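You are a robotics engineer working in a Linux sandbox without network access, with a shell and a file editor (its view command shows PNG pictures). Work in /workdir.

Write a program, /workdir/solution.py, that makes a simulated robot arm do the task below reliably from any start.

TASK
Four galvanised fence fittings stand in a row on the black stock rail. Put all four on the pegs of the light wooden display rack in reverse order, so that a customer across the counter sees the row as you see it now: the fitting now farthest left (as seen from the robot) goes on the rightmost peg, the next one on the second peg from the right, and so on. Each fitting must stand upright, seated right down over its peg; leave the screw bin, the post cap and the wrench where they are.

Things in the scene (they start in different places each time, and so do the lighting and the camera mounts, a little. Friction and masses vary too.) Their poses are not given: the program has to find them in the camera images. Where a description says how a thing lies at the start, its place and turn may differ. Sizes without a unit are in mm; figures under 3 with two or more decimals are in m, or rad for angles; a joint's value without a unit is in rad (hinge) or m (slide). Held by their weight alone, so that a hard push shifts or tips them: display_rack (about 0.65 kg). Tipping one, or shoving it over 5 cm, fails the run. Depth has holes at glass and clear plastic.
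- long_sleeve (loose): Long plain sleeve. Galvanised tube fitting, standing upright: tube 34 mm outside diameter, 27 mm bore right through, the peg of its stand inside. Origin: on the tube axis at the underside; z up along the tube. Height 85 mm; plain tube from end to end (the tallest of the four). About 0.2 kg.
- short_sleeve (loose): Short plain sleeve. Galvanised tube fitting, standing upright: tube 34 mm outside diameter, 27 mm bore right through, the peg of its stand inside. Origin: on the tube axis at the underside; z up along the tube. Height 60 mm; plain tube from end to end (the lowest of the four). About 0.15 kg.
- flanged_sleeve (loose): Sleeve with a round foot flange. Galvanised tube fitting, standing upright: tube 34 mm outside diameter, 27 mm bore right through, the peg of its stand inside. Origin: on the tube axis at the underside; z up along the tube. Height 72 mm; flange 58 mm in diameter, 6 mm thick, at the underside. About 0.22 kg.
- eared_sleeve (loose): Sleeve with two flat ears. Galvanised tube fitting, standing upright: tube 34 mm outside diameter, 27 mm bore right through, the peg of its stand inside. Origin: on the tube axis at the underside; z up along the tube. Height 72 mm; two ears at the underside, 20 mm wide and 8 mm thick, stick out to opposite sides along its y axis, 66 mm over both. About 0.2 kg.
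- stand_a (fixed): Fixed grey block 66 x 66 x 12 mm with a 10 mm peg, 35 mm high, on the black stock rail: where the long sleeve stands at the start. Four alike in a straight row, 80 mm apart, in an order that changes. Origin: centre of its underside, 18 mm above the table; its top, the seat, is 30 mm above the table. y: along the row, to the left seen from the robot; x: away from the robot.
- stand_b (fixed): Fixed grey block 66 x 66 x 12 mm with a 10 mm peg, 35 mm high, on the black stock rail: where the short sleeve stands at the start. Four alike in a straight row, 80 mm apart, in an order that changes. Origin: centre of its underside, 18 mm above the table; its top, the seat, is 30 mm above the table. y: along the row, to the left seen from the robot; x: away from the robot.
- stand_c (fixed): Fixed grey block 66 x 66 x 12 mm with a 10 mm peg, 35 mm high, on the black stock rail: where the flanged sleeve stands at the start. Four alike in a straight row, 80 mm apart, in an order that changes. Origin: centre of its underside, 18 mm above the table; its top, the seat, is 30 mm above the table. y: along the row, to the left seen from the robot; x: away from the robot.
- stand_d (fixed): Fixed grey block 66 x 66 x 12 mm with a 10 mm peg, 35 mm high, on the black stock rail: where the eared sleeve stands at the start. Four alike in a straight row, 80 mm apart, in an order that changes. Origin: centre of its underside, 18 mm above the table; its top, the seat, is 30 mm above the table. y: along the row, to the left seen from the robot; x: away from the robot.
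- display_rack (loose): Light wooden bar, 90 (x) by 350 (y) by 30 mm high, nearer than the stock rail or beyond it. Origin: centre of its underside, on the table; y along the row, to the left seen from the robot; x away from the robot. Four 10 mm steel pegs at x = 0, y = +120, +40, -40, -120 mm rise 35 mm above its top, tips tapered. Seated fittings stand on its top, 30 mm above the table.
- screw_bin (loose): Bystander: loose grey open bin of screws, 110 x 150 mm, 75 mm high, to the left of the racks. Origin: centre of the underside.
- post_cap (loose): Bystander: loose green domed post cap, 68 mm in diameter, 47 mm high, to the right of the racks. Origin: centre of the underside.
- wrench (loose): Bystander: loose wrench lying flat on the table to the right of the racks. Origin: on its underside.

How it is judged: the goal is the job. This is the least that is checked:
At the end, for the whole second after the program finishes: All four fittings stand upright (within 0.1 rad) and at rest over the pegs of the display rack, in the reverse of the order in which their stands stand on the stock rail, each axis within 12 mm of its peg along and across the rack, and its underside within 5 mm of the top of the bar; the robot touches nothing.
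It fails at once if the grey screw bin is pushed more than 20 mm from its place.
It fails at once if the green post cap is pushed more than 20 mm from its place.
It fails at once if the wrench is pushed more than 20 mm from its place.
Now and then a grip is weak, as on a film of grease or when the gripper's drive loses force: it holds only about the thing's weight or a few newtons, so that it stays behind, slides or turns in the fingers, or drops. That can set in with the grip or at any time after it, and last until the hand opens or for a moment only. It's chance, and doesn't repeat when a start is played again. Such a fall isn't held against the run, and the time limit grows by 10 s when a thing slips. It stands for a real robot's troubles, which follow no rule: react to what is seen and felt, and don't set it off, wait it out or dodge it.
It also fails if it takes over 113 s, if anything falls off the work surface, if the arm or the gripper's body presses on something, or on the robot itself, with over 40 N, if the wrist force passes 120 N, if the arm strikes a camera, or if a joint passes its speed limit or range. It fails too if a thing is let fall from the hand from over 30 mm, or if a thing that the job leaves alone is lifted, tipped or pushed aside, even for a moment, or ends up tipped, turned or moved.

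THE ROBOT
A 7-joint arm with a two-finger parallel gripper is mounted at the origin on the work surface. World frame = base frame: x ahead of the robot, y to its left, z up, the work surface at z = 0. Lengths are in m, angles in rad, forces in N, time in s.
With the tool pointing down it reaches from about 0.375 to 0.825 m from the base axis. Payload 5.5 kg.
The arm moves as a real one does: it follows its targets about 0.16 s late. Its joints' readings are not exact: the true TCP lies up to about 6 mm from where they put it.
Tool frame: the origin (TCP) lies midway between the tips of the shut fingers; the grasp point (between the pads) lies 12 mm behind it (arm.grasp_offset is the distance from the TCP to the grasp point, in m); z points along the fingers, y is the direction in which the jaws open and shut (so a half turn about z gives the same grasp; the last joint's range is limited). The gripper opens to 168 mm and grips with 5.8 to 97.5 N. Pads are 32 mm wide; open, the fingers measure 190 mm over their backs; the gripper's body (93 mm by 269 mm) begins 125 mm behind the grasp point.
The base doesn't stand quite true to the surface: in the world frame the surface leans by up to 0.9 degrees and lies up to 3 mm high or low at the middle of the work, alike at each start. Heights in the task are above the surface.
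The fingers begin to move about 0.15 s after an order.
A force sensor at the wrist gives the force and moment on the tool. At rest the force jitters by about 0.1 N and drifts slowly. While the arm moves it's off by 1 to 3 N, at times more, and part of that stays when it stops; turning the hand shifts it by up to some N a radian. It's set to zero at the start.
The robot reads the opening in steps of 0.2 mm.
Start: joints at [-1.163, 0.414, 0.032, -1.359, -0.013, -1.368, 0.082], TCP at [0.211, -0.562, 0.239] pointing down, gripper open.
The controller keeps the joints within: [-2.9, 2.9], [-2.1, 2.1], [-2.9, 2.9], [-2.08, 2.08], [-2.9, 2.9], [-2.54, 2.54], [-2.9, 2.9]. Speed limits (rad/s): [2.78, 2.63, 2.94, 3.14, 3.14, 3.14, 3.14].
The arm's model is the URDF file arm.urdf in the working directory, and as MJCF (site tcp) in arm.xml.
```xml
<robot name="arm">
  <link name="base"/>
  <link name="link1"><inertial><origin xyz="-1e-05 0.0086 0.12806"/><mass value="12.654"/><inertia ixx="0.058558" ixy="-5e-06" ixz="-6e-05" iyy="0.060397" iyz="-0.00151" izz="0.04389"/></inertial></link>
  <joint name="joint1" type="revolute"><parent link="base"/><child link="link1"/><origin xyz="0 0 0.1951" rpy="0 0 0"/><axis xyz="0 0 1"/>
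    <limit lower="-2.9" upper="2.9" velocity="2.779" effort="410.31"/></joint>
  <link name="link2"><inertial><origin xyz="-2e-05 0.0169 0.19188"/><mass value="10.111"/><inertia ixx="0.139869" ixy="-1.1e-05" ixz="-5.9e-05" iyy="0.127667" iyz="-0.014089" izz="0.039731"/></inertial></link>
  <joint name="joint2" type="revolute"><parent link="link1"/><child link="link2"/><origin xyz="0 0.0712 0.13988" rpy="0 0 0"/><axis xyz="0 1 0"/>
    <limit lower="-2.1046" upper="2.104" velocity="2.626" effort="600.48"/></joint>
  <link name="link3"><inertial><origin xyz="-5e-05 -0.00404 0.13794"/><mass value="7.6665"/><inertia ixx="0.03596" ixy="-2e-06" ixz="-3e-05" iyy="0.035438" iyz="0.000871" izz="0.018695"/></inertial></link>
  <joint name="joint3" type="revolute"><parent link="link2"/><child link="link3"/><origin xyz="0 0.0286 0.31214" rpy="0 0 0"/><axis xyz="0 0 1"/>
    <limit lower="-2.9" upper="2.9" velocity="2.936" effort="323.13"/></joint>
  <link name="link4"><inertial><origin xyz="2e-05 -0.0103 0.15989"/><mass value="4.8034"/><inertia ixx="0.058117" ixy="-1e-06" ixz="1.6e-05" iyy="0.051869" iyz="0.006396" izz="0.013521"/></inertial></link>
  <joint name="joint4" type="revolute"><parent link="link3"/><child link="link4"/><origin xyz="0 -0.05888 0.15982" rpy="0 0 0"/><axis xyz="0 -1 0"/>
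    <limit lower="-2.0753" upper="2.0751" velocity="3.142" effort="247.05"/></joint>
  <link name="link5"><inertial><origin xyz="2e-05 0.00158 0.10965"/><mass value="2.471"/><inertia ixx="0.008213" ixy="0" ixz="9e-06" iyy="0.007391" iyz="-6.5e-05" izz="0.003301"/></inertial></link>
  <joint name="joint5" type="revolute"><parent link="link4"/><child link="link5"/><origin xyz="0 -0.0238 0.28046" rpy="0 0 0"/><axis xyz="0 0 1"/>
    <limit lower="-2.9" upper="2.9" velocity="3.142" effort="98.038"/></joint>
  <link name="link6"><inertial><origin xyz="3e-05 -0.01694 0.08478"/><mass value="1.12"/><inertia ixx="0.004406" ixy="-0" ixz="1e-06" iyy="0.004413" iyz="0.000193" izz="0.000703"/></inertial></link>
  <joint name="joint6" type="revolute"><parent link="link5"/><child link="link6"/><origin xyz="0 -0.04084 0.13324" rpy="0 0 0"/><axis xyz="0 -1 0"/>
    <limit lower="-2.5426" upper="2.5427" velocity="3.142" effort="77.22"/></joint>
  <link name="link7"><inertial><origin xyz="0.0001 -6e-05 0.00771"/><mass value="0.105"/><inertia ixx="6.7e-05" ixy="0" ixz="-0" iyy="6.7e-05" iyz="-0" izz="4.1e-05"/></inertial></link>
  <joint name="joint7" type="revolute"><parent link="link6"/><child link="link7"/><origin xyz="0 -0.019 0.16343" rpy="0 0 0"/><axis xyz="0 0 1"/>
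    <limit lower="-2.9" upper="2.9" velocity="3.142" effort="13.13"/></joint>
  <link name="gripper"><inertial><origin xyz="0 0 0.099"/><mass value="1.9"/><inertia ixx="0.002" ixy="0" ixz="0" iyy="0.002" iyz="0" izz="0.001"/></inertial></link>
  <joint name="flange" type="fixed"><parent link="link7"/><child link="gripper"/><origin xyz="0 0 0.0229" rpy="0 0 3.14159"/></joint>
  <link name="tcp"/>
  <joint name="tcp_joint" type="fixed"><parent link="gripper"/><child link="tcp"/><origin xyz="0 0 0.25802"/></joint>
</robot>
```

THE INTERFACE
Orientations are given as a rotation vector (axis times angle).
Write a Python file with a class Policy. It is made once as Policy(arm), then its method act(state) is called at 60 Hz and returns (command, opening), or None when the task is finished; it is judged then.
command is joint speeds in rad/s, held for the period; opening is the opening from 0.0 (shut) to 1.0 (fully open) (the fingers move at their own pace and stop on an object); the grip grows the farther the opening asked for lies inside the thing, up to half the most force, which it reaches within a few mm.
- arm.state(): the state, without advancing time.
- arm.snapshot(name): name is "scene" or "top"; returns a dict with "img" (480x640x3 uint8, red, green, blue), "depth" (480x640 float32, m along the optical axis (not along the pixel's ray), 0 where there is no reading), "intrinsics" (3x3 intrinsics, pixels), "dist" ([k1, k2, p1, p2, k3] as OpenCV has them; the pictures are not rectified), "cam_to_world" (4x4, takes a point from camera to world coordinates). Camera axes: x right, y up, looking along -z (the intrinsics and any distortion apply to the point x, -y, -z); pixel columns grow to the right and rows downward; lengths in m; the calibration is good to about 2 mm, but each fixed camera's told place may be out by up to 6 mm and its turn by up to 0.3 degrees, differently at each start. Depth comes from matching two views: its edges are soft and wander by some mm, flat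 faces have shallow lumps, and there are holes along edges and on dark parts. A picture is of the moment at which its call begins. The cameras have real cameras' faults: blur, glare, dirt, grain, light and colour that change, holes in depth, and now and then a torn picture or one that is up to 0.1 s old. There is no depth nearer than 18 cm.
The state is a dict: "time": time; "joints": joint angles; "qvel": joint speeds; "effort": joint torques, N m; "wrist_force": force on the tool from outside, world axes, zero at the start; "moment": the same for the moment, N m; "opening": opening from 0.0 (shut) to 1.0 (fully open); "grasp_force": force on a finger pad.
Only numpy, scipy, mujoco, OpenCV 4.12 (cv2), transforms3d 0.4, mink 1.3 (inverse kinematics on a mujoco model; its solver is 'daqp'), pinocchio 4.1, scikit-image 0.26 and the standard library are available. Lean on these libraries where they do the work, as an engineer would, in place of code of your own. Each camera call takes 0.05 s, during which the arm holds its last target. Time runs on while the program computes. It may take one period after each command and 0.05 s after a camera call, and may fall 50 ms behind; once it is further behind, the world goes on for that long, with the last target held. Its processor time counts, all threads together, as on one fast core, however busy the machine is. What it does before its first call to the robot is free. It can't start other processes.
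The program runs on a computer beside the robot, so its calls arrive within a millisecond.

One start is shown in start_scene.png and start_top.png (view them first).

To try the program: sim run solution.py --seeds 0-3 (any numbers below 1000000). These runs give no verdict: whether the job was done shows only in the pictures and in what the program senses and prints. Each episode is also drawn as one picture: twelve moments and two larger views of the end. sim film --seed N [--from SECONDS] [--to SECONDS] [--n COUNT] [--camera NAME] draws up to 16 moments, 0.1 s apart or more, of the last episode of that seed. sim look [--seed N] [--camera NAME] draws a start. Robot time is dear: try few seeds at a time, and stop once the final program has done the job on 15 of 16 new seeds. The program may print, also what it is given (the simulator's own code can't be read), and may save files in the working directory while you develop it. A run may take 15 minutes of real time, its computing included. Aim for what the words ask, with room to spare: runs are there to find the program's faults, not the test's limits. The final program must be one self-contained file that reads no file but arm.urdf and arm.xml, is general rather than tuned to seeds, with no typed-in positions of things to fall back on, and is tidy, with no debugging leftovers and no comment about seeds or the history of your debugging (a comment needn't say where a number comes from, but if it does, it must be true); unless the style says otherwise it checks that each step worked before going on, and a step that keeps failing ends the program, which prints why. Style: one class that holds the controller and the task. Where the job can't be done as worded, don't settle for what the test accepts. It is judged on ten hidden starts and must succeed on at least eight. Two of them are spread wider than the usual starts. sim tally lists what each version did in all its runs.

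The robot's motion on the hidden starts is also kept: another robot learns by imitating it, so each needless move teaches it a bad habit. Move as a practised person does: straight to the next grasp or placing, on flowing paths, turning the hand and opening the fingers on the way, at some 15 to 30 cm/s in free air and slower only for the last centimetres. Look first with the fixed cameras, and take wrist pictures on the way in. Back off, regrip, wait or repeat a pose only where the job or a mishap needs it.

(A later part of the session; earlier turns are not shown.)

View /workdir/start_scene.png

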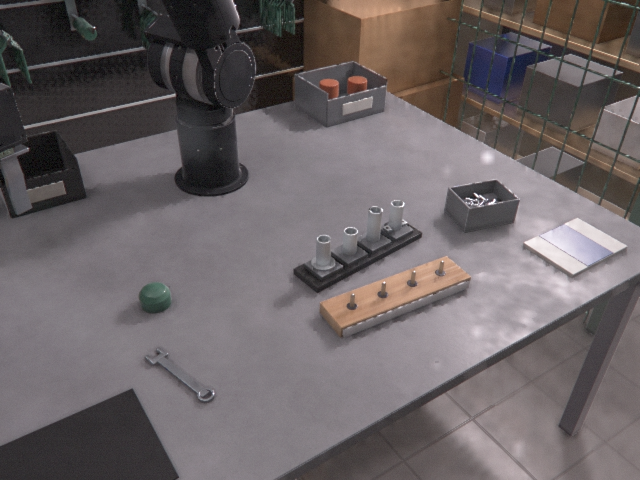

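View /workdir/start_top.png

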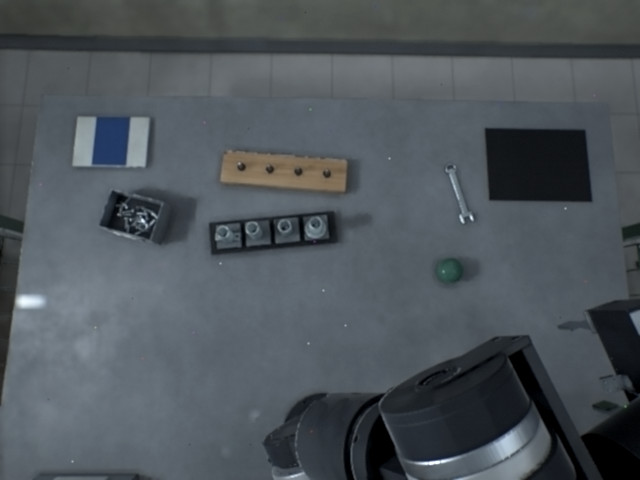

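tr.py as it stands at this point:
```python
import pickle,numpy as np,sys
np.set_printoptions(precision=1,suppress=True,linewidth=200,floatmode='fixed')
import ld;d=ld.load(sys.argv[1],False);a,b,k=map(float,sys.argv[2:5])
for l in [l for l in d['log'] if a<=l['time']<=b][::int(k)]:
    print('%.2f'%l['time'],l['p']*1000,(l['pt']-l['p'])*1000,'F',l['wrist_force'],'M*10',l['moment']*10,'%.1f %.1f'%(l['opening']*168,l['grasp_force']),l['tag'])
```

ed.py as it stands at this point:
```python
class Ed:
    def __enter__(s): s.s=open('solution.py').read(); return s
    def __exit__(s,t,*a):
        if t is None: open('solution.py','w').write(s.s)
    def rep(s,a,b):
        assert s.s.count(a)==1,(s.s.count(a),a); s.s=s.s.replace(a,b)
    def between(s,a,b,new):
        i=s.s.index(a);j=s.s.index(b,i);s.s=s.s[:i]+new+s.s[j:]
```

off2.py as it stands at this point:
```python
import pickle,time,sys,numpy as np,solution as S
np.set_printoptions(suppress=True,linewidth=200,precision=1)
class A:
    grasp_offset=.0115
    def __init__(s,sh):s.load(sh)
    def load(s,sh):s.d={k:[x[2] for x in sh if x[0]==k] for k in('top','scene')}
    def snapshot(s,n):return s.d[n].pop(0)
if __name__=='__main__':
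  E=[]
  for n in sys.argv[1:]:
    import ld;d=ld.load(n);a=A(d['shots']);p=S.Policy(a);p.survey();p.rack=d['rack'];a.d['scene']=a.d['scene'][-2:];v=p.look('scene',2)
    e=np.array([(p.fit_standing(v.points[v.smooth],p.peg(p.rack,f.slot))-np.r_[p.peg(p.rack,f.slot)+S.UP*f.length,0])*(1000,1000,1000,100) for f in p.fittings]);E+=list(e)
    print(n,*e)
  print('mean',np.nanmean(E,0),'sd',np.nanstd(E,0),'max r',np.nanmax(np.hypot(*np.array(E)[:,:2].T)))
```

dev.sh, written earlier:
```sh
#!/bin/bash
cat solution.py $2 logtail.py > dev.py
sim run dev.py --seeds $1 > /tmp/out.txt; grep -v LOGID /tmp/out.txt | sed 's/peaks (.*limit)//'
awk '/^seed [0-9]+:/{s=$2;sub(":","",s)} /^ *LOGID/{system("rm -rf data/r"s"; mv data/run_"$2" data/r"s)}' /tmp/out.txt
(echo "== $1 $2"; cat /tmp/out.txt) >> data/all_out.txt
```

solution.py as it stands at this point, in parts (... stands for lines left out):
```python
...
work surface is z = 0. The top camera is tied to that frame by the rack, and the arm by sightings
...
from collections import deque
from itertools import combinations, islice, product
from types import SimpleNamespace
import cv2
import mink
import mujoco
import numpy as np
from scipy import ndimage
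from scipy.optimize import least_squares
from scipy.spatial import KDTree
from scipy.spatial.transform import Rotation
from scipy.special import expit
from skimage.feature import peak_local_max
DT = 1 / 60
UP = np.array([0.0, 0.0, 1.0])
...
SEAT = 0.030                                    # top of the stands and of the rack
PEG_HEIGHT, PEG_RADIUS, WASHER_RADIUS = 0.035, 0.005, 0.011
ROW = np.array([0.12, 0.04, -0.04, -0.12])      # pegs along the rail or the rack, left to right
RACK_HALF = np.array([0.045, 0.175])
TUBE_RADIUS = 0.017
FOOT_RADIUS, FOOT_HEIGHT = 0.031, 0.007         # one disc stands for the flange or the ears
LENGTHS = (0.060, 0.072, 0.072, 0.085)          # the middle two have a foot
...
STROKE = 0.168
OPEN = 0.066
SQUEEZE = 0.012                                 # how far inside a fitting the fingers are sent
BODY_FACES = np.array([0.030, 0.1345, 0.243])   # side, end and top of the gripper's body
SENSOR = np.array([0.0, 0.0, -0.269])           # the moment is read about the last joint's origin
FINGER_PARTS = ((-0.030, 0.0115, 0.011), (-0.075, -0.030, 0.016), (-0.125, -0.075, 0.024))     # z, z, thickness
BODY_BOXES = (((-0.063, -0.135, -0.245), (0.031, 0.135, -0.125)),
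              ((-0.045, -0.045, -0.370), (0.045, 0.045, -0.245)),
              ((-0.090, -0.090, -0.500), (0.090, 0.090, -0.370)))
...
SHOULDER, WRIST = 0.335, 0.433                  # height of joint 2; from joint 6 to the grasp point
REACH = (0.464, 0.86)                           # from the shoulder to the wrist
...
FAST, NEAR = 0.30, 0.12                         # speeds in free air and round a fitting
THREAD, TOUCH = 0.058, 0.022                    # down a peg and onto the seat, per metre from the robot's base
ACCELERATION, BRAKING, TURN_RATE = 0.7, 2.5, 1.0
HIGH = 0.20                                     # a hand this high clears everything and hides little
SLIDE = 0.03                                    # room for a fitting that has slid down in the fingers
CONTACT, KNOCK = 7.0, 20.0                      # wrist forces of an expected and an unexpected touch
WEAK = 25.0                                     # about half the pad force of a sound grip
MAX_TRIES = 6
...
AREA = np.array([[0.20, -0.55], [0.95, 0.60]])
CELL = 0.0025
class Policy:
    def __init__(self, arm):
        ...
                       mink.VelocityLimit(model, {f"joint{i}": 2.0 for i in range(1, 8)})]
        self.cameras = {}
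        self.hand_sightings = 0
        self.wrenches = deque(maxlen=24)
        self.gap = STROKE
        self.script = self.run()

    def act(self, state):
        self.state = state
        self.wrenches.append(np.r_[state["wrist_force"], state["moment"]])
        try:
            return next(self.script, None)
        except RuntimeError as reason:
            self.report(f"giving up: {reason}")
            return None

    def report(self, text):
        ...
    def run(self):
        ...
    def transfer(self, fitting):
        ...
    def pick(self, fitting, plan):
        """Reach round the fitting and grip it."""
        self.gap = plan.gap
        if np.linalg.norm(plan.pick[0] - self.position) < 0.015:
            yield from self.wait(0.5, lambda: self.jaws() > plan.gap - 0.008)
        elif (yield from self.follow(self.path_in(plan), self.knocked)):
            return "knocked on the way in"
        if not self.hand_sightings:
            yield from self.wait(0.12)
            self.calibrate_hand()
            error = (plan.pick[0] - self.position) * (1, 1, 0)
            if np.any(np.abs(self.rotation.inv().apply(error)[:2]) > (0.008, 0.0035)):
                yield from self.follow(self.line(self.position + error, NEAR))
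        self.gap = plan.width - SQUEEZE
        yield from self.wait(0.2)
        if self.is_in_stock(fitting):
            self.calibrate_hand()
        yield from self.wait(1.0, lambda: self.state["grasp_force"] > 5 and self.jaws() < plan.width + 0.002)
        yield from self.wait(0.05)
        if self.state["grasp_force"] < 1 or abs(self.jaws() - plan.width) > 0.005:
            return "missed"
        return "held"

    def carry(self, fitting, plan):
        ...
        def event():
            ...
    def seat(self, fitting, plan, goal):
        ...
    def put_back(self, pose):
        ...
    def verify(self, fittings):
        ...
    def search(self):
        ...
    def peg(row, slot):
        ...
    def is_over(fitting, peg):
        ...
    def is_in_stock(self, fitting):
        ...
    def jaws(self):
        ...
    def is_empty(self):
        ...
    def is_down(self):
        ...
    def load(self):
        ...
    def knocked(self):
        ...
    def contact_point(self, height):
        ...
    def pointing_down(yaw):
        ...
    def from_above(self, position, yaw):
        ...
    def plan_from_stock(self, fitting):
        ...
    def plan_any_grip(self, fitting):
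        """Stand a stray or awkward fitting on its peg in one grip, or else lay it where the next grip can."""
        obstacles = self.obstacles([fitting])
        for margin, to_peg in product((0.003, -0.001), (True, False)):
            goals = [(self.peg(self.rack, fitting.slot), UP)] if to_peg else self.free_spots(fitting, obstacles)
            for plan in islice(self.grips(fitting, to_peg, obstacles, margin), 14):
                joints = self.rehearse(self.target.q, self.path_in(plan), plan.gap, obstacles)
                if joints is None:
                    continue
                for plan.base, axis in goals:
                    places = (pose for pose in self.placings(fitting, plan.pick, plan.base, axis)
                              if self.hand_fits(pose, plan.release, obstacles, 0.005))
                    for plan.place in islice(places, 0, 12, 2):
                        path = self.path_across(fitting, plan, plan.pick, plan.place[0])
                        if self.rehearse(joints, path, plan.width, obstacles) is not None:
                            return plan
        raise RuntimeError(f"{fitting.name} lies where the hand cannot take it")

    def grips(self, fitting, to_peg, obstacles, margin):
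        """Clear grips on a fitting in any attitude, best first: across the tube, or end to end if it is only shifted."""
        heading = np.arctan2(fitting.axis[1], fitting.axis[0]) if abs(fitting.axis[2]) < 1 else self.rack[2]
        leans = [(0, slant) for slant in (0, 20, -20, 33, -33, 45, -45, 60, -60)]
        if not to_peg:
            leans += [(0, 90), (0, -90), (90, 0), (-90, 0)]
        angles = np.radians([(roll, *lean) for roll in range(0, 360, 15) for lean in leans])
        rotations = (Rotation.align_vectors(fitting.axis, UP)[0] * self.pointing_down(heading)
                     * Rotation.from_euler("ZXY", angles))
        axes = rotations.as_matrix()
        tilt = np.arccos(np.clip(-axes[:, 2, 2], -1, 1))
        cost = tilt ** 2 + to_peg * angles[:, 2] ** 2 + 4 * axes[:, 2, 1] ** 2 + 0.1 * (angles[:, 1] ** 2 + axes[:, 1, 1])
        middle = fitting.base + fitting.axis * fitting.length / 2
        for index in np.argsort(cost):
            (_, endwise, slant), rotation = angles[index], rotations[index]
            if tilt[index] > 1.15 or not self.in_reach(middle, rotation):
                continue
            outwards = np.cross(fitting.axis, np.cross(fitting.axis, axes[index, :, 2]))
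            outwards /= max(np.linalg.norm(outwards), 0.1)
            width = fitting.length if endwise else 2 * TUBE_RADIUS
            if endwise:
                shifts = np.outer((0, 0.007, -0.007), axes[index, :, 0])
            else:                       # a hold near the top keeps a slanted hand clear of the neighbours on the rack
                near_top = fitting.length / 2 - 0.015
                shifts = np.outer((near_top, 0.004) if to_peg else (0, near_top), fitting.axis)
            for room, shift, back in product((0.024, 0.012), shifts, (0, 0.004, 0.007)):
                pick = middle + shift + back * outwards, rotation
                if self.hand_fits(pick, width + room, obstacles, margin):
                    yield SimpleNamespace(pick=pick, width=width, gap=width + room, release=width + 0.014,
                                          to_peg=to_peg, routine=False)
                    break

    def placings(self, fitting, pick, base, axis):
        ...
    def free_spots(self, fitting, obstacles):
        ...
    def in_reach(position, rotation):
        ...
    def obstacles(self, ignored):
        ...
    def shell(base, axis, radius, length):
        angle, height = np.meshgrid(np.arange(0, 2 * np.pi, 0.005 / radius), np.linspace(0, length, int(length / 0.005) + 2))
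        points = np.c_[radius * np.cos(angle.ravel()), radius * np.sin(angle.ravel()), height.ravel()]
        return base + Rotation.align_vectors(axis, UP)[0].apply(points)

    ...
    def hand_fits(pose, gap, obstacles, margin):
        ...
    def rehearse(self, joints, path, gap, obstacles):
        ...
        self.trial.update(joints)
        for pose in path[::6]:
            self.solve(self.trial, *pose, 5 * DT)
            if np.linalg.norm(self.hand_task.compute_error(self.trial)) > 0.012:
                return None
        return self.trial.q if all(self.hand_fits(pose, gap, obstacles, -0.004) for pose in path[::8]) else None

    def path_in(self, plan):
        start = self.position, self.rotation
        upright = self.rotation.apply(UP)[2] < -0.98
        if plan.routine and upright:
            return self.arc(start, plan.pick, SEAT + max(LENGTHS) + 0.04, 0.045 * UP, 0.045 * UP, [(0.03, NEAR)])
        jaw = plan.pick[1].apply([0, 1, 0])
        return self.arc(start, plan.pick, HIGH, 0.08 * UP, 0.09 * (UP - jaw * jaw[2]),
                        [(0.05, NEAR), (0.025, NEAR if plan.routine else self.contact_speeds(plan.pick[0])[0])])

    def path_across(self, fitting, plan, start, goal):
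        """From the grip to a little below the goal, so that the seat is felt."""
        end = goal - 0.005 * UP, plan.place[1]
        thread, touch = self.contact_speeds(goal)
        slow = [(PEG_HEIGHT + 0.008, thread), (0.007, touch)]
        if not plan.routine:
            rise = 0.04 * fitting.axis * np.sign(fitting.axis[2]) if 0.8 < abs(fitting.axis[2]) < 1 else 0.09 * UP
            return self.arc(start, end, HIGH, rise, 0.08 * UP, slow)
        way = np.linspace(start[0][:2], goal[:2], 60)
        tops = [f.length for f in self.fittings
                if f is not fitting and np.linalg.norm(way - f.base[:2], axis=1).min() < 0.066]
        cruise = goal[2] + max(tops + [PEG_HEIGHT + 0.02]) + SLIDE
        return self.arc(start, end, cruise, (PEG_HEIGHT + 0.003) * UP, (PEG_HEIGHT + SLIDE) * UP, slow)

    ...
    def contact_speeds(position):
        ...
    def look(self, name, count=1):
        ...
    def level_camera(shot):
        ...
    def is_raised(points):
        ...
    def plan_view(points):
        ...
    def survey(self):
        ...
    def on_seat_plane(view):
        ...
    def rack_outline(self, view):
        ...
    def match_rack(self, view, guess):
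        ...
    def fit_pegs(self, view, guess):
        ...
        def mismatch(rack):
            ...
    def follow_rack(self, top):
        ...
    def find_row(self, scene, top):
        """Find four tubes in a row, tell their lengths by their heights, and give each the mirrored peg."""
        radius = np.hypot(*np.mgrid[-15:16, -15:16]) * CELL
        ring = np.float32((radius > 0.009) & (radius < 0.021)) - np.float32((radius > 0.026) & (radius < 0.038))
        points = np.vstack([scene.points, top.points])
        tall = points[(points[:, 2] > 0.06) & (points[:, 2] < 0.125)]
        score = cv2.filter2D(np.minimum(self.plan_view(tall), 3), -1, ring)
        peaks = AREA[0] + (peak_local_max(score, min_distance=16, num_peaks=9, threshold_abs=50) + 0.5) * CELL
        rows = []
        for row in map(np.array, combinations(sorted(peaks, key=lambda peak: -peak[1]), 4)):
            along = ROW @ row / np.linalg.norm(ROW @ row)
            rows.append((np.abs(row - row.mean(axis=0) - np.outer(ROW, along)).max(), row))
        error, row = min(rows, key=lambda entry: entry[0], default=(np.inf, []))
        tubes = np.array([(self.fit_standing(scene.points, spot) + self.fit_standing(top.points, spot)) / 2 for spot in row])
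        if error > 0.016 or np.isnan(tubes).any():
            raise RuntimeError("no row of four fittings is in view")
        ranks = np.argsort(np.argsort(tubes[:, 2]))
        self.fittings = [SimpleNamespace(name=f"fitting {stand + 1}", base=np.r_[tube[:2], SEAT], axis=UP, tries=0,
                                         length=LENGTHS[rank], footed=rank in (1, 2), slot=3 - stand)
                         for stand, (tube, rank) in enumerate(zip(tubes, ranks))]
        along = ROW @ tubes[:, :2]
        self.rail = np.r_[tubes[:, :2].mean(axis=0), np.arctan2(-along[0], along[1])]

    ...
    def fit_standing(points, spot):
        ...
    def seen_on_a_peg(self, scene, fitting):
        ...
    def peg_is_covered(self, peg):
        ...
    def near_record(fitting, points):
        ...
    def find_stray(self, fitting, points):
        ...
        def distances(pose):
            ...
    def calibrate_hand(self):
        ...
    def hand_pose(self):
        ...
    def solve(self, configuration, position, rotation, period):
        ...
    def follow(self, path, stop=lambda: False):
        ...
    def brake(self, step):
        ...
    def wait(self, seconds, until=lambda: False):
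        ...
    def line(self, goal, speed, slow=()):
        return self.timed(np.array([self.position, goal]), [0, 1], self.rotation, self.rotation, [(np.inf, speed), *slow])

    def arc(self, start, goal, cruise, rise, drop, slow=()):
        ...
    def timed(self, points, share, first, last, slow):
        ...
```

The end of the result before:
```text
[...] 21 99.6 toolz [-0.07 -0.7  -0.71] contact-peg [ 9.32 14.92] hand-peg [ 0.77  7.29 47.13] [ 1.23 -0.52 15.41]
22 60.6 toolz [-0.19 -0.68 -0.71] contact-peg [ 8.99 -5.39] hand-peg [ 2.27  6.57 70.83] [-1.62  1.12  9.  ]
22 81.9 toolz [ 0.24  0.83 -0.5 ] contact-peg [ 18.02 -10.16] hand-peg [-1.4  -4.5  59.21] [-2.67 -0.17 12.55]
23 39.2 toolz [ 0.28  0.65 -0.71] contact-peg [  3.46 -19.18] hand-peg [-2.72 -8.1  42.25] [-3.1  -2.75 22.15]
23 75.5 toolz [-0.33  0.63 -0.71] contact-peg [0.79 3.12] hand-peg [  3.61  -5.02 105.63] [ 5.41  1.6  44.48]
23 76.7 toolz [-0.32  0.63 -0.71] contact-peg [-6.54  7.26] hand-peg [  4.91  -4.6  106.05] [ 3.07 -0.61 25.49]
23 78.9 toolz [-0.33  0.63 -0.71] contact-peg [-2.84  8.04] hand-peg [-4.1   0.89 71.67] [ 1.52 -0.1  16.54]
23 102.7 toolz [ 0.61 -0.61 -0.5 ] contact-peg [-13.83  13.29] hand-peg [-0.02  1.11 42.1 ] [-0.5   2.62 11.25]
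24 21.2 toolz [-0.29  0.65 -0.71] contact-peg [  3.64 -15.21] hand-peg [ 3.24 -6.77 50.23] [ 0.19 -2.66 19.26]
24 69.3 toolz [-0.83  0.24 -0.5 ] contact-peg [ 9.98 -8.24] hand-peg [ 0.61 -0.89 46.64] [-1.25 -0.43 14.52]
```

```bash
cd /workdir; python tr.py 23 72.7 73 1 | awk '{print $(NF-1)}' | xargs; python - <<'E'
from ed import Ed
with Ed() as e:
    e.between("            else:                       # a hold near","            for room, shift",'''            else:       # high enough to clear the neighbours on the rack, central enough not to sag
                high = min(0.05 - fitting.length / 2, 0.015)
                shifts = np.outer((high, 0.002, 0.02) if to_peg else (0, 0.018), fitting.axis)
''')
    e.rep("slow = [(PEG_HEIGHT + 0.008, thread), (0.007, touch)]","slow = [(PEG_HEIGHT + 0.008, thread), (0.007 if self.is_in_stock(fitting) else 0.012, touch)]")
    e.rep('self.state["grasp_force"] > 5 and','self.state["grasp_force"] > 1 and')
    e.between("                for plan.base, axis","                        if self.rehearse(joints",'''                for base, axis in goals:
                    places = (pose for pose in self.placings(fitting, plan.pick, base, axis)
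                              if self.hand_fits(pose, plan.release, obstacles, 0.005))
                    for place in islice(places, 0, 12, 2):
                        plan.base, plan.place = base, place
                        path = self.path_across(fitting, plan, plan.pick, place[0])
''')
    e.rep("best first: across the tube, or end to end if it is only shifted.","best first; for laying it down, also end to end.")
    e.rep("        cost = tilt ** 2 + to_peg * angles[:, 2] ** 2 + 4 * axes[:, 2, 1] ** 2 + 0.1 * (angles[:, 1] ** 2 + axes[:, 1, 1])\n",
      "        # Prefer a hand that is near upright at the grip and at the peg, with level jaws.\n        cost = tilt ** 2 + to_peg * angles[:, 2] ** 2 + 4 * axes[:, 2, 1] ** 2\n        cost += 0.1 * (angles[:, 1] ** 2 + axes[:, 1, 1])\n")
    e.rep("        angle, height = np.meshgrid(np.arange(0, 2 * np.pi, 0.005 / radius), np.linspace","        \"\"\"Points on the wall of a cylinder.\"\"\"\n        angle, height = np.meshgrid(np.arange(0, 2 * np.pi, 0.005 / radius),\n                                    np.linspace")
    e.rep("self.fit_standing(top.points, spot)) / 2 for spot in row])","self.fit_standing(top.points, spot)) / 2\n                          for spot in row])")
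    e.rep("        return self.timed(np.array([self.position, goal]), [0, 1],","        points = np.array([self.position, goal])\n        return self.timed(points, [0, 1],")
    e.rep("    def path_in(self, plan):\n","    def path_in(self, plan):\n        \"\"\"From where the hand is, over the fittings and down to the grip.\"\"\"\n")
    e.rep("    def act(self, state):\n","    def act(self, state):\n        \"\"\"Advance the script by one period.\"\"\"\n")
E
awk 'length>120{print FILENAME": "FNR}' solution.py
OMP_NUM_THREADS=1 OPENBLAS_NUM_THREADS=1 python plan_test.py | tail -6
cat > t_beside.py <<'E'

_P0=Policy
class Policy(_P0):
    """fault injection: the long sleeve is stood behind its peg; a late weak-grip reading during another lift"""
    fake=None
    def plan_from_stock(s,f):
        p=super().plan_from_stock(f)
        if f.length==.085: p.base=p.base+np.array([-.018,.025,0])
        if f.footed and f.tries==1: s.fake=p.pick[0].copy()
        return p
    def act(s,st):
        if s.fake is not None and st['grasp_force']>30 and .005<np.linalg.norm((s.position-s.fake)[:2])<.03 and s.position[2]>s.fake[2]+.04: st=dict(st,grasp_force=10.);s.fake=None
        return super().act(st)
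E
./dev.sh 23 t_beside.py | grep -v "hand \["; python off2.py 23
```

```text
48.4 48.4 48.4 48.4 48.4 50.5 31.7 25.9 48.6 48.8 48.8 48.7 48.7 48.8 48.7 48.7 48.7 48.7 48.7
7 1 [0.41 0.15 0.02] [ 0.53 -0.85  0.  ] ['FAIL'] [0.4  0.17 0.02] [ 0.53 -0.85  0.  ]
Counter({'lay+peg': 127, 'peg': 112, 'FAIL': 1}) [0.18 0.39 0.77] Counter({'ok': 784, 'speed': 181, 'lim[4]': 103, 'lim[7]': 18, 'straight': 10, 'lim[6]': 1, 'lim[4 7]': 1})
seed 23: ran (41.77 s, 0.27 s of it while the program computed)
  : {'wrist_N': 28.17, 'joint_speed': 0.34}
  printed:
      8.0 s  fitting 4: seated
     13.6 s  fitting 1: weak grip, put back
     17.6 s  fitting 1: seated
     23.2 s  fitting 3: seated
     28.0 s  fitting 3: seated
     35.4 s  fitting 2: weak grip, put back
     39.0 s  fitting 2: seated
     40.4 s  all four fittings stand on the display rack
seed 23 drawn, picture: /workdir/pics/film_70_23.png
1 run
23 [ 0.9  0.7 -0.7 90.5] [ 2.5  3.6  0.8 88.5] [ 2.   0.5  1.1 87.3] [-1.4 -4.8  0.4 86.7]
mean [ 1.  -0.   0.4 88.2] sd [1.5 3.  0.7 1.5] max r 5.045009062027363
```

```bash
cd /workdir; md5sum solution.py; sim run solution.py --seeds 500-507 | sed 's/peaks (.*limit)//' | tee /tmp/f1.txt
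```

```text
ec77bb1a5321a33f7cbf193ba75fd102  solution.py
seed 500: ran (31.33 s, 0.32 s of it while the program computed)
  : {'wrist_N': 43.32, 'joint_speed': 0.3}
  printed:
      8.6 s  fitting 4: seated
     11.8 s  fitting 1: weak grip, put back
     16.3 s  fitting 1: seated
     22.4 s  fitting 3: seated
     28.6 s  fitting 2: seated
     29.9 s  all four fittings stand on the display rack
seed 501: ran (27.73 s, 0.38 s of it while the program computed)
  : {'wrist_N': 29.09, 'joint_speed': 0.29}
  printed:
      8.1 s  fitting 4: seated
     13.9 s  fitting 1: seated
     19.5 s  fitting 3: seated
     25.0 s  fitting 2: seated
     26.3 s  all four fittings stand on the display rack
seed 502: ran (31.34 s, 0.29 s of it while the program computed)
  : {'wrist_N': 39.1, 'joint_speed': 0.27}
  printed:
      8.5 s  fitting 4: seated
     11.6 s  fitting 1: weak grip, put back
     16.0 s  fitting 1: seated
     22.4 s  fitting 3: seated
     28.6 s  fitting 2: seated
     29.9 s  all four fittings stand on the display rack
seed 503: ran (31.82 s, 0.34 s of it while the program computed)
  : {'wrist_N': 45.15, 'joint_speed': 0.28}
  printed:
      8.5 s  fitting 4: seated
     15.2 s  fitting 1: seated
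     18.3 s  fitting 3: weak grip, put back
     22.7 s  fitting 3: seated
     29.1 s  fitting 2: seated
     30.4 s  all four fittings stand on the display rack
seed 504: ran (31.92 s, 0.27 s of it while the program computed)
  : {'wrist_N': 37.52, 'joint_speed': 0.28}
  printed:
      8.8 s  fitting 4: seated
     15.5 s  fitting 2: seated
     22.1 s  fitting 3: seated
     29.2 s  fitting 1: seated
     30.5 s  all four fittings stand on the display rack
seed 505: ran (30.99 s, 0.31 s of it while the program computed)
  : {'wrist_N': 39.91, 'joint_speed': 0.26}
  printed:
      8.8 s  fitting 4: seated
     15.4 s  fitting 1: seated
     22.0 s  fitting 3: seated
     28.3 s  fitting 2: seated
     29.6 s  all four fittings stand on the display rack
seed 506: ran (26.97 s, 0.3 s of it while the program computed)
  : {'wrist_N': 28.49, 'joint_speed': 0.34}
  printed:
      7.2 s  fitting 4: seated
     13.0 s  fitting 1: seated
     18.6 s  fitting 3: seated
     24.2 s  fitting 2: seated
     25.6 s  all four fittings stand on the display rack
seed 507: ran (27.37 s, 0.3 s of it while the program computed)
  : {'wrist_N': 34.63, 'joint_speed': 0.29}
  printed:
      7.7 s  fitting 4: seated
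     13.7 s  fitting 1: seated
     19.2 s  fitting 3: seated
     24.6 s  fitting 2: seated
     26.0 s  all four fittings stand on the display rack
seed 500 drawn, picture: /workdir/pics/film_78_500.png
seed 501 drawn, picture: /workdir/pics/film_78_501.png
seed 502 drawn, picture: /workdir/pics/film_78_502.png
seed 503 drawn, picture: /workdir/pics/film_78_503.png
seed 504 drawn, picture: /workdir/pics/film_78_504.png
seed 505 drawn, picture: /workdir/pics/film_78_505.png
seed 506 drawn, picture: /workdir/pics/film_78_506.png
seed 507 drawn, picture: /workdir/pics/film_78_507.png
8 run
```

```bash
cd /workdir; sim run solution.py --seeds 508-515 | sed 's/peaks (.*limit)//' | grep -v drawn | tee /tmp/f2.txt
cat > fin.py <<'E'
import glob,cv2,numpy as np
for k,seeds in enumerate((range(500,508),range(508,516))):
    T=[]
    for s in seeds:
        im=cv2.imread(glob.glob(f'pics/film_*_{s}.png')[0]);a=cv2.resize(im[65:195,50:250],(400,260),interpolation=cv2.INTER_CUBIC);b=im[805:1065,700:1100]
        t=cv2.resize(np.hstack([a,b]),None,fx=1.22,fy=1.22,interpolation=cv2.INTER_CUBIC);cv2.putText(t,str(s),(5,22),0,.7,(0,255,255),2);T.append(t)
    cv2.imwrite(f'/tmp/fin{k}.png',np.vstack([np.hstack(T[i:i+2]) for i in range(0,8,2)]))
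E
python fin.py
```

View /tmp/fin0.png

View /tmp/fin1.png

```text
seed 508: ran (30.6 s, 0.3 s of it while the program computed)
  : {'wrist_N': 38.27, 'joint_speed': 0.3}
  printed:
      8.6 s  fitting 4: seated
     14.9 s  fitting 2: seated
     21.0 s  fitting 3: seated
     27.8 s  fitting 1: seated
     29.2 s  all four fittings stand on the display rack
seed 509: ran (30.99 s, 0.29 s of it while the program computed)
  : {'wrist_N': 40.29, 'joint_speed': 0.28}
  printed:
      8.8 s  fitting 4: seated
     15.4 s  fitting 1: seated
     21.9 s  fitting 3: seated
     28.2 s  fitting 2: seated
     29.6 s  all four fittings stand on the display rack
seed 510: ran (28.02 s, 0.29 s of it while the program computed)
  : {'wrist_N': 31.71, 'joint_speed': 0.3}
  printed:
      7.4 s  fitting 4: seated
     12.9 s  fitting 2: seated
     15.9 s  fitting 3: weak grip, put back
     19.4 s  fitting 3: seated
     25.3 s  fitting 1: seated
     26.6 s  all four fittings stand on the display rack
seed 511: ran (26.85 s, 0.32 s of it while the program computed)
  : {'wrist_N': 28.77, 'joint_speed': 0.29}
  printed:
      7.2 s  fitting 4: seated
     13.2 s  fitting 1: seated
     18.6 s  fitting 3: seated
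     24.1 s  fitting 2: seated
     25.4 s  all four fittings stand on the display rack
seed 512: ran (28.99 s, 0.29 s of it while the program computed)
  : {'wrist_N': 26.68, 'joint_speed': 0.31}
  printed:
      7.6 s  fitting 4: seated
     10.7 s  fitting 2: weak grip, put back
     14.4 s  fitting 2: seated
     19.9 s  fitting 3: seated
     26.2 s  fitting 1: seated
     27.6 s  all four fittings stand on the display rack
seed 513: ran (29.85 s, 0.3 s of it while the program computed)
  : {'wrist_N': 35.31, 'joint_speed': 0.28}
  printed:
      8.2 s  fitting 4: seated
     14.3 s  fitting 2: seated
     20.5 s  fitting 3: seated
     27.1 s  fitting 1: seated
     28.4 s  all four fittings stand on the display rack
seed 514: ran (29.62 s, 0.29 s of it while the program computed)
  : {'wrist_N': 30.06, 'joint_speed': 0.3}
  printed:
      4.6 s  fitting 4: weak grip, put back
      8.7 s  fitting 4: seated
     14.6 s  fitting 1: seated
     20.2 s  fitting 3: seated
     23.3 s  fitting 2: weak grip, put back
     26.9 s  fitting 2: seated
     28.2 s  all four fittings stand on the display rack
seed 515: ran (30.56 s, 0.28 s of it while the program computed)
  : {'wrist_N': 42.59, 'joint_speed': 0.26}
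  printed:
      8.6 s  fitting 4: seated
     14.8 s  fitting 2: seated
     21.0 s  fitting 3: seated
     27.8 s  fitting 1: seated
     29.2 s  all four fittings stand on the display rack
8 run
```

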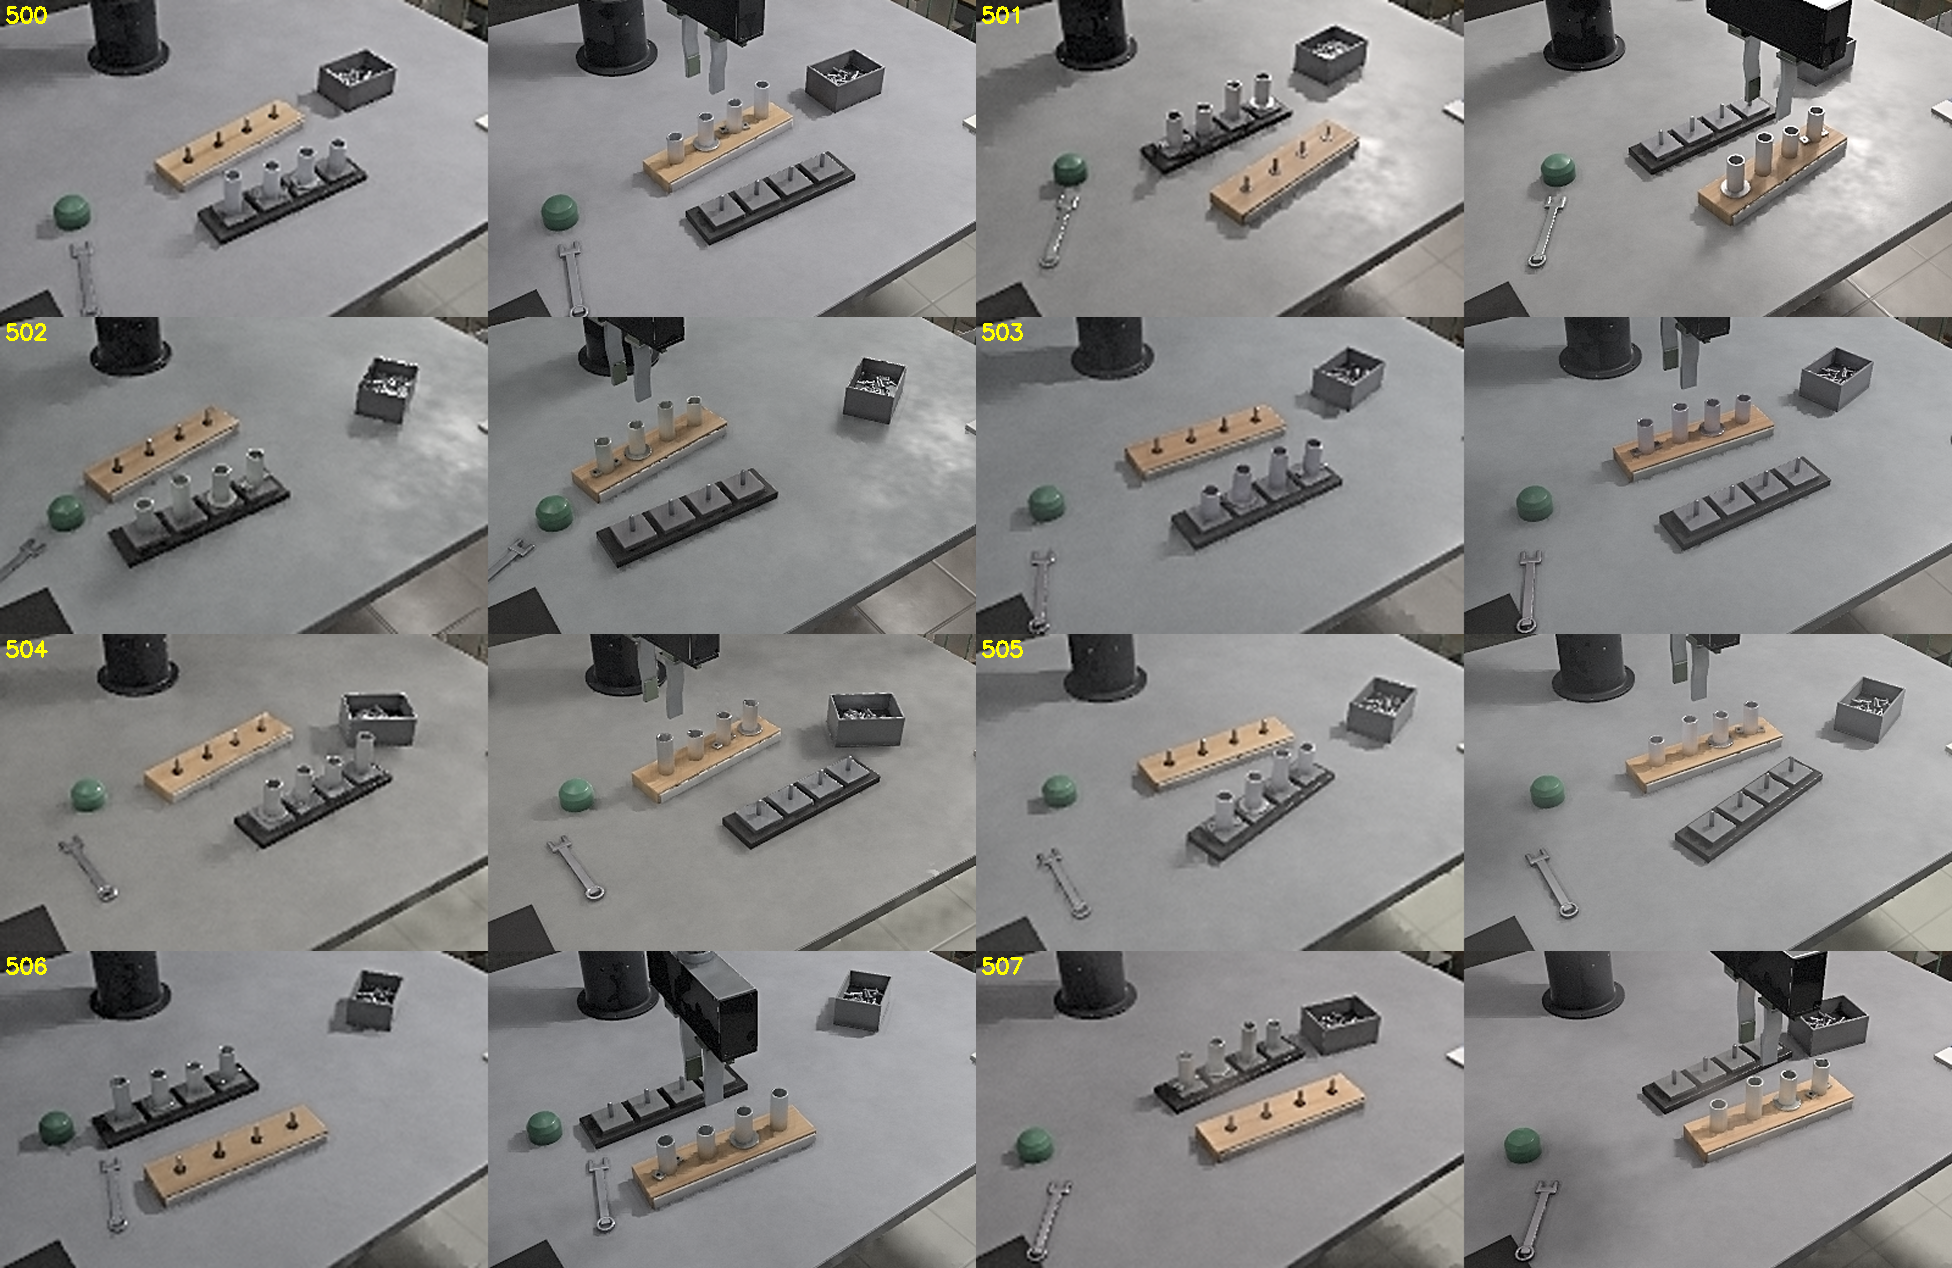

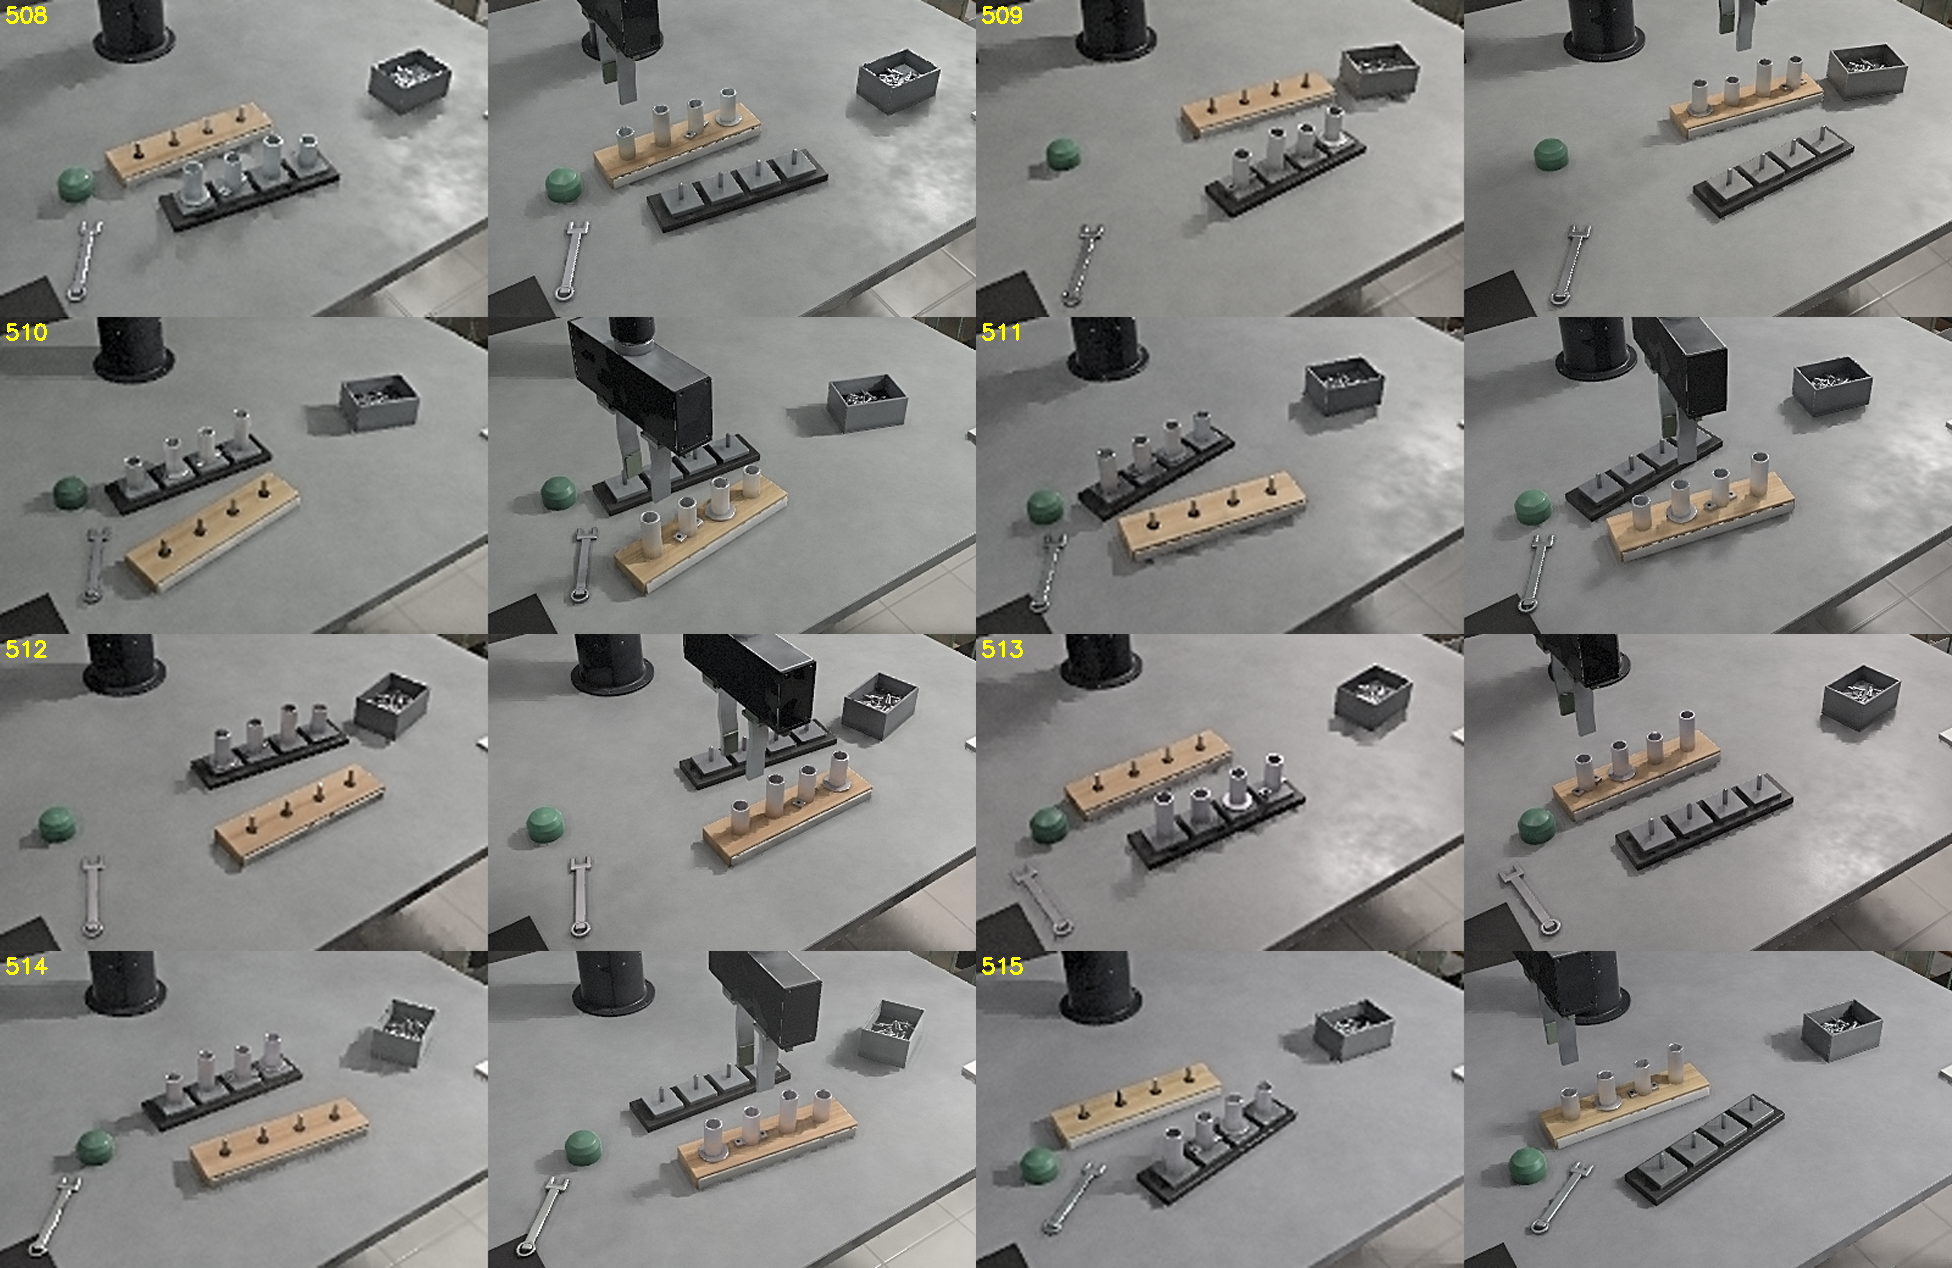

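```bash
cd /workdir; md5sum solution.py; sim tally solution.py | tail -25; grep -nE "print\(|open\(|seed|pickle|debug" solution.py
mkdir -p dev; cp data/all_out.txt dev/; for f in *.py dev.sh v1_solution.txt; do [ "$f" != solution.py ] && mv "$f" dev/; done; rm -rf data __pycache__; ls
```

```text
ec77bb1a5321a33f7cbf193ba75fd102  solution.py
versions 1-6: 16 runs
version 7, dev.py: 2 runs, on seeds 6-7; peak wrist force 123 N, highest fall 103 mm, largest shift of a thing to be left alone 0 mm
version 8, dev.py: 1 runs, on seeds 5; peak wrist force 44 N, highest fall 0 mm, largest shift of a thing to be left alone 0 mm
version 9, dev.py: 2 runs, on seeds 6-7; peak wrist force 38 N, highest fall 104 mm, largest shift of a thing to be left alone 0 mm
version 10, dev.py: 6 runs, on seeds 10-15; peak wrist force 49 N, highest fall 0 mm, largest shift of a thing to be left alone 0 mm
version 11, survey_only.py: 30 runs, on seeds 100-129; peak wrist force 0 N, highest fall 0 mm, largest shift of a thing to be left alone 0 mm
version 12, dev.py: 3 runs, on seeds 103,110,127; peak wrist force 38 N, highest fall 0 mm, largest shift of a thing to be left alone 0 mm
version 13, dev.py: 1 runs, on seeds 127; peak wrist force 39 N, highest fall 0 mm, largest shift of a thing to be left alone 0 mm
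version 14, dev.py: 1 runs, on seeds 129; peak wrist force 86 N, highest fall 84 mm, largest shift of a thing to be left alone 0 mm
version 15, dev.py: 3 runs, on seeds 20-22; peak wrist force 62 N, highest fall 99 mm, largest shift of a thing to be left alone 11 mm
version 16, dev.py: 4 runs, on seeds 21-24; peak wrist force 83 N, highest fall 111 mm, largest shift of a thing to be left alone 0 mm
version 17, dev.py: 1 runs, on seeds 23; peak wrist force 28 N, highest fall 0 mm, largest shift of a thing to be left alone 0 mm
version 18, solution.py as it stands: 16 runs, on seeds 500-515; peak wrist force 45 N, highest fall 0 mm, largest shift of a thing to be left alone 0 mm
91:        print(f"{self.state['time']:5.1f} s  {text}")
arm.urdf
arm.xml
dev
pics
solution.py
start_scene.png
start_top.png
```

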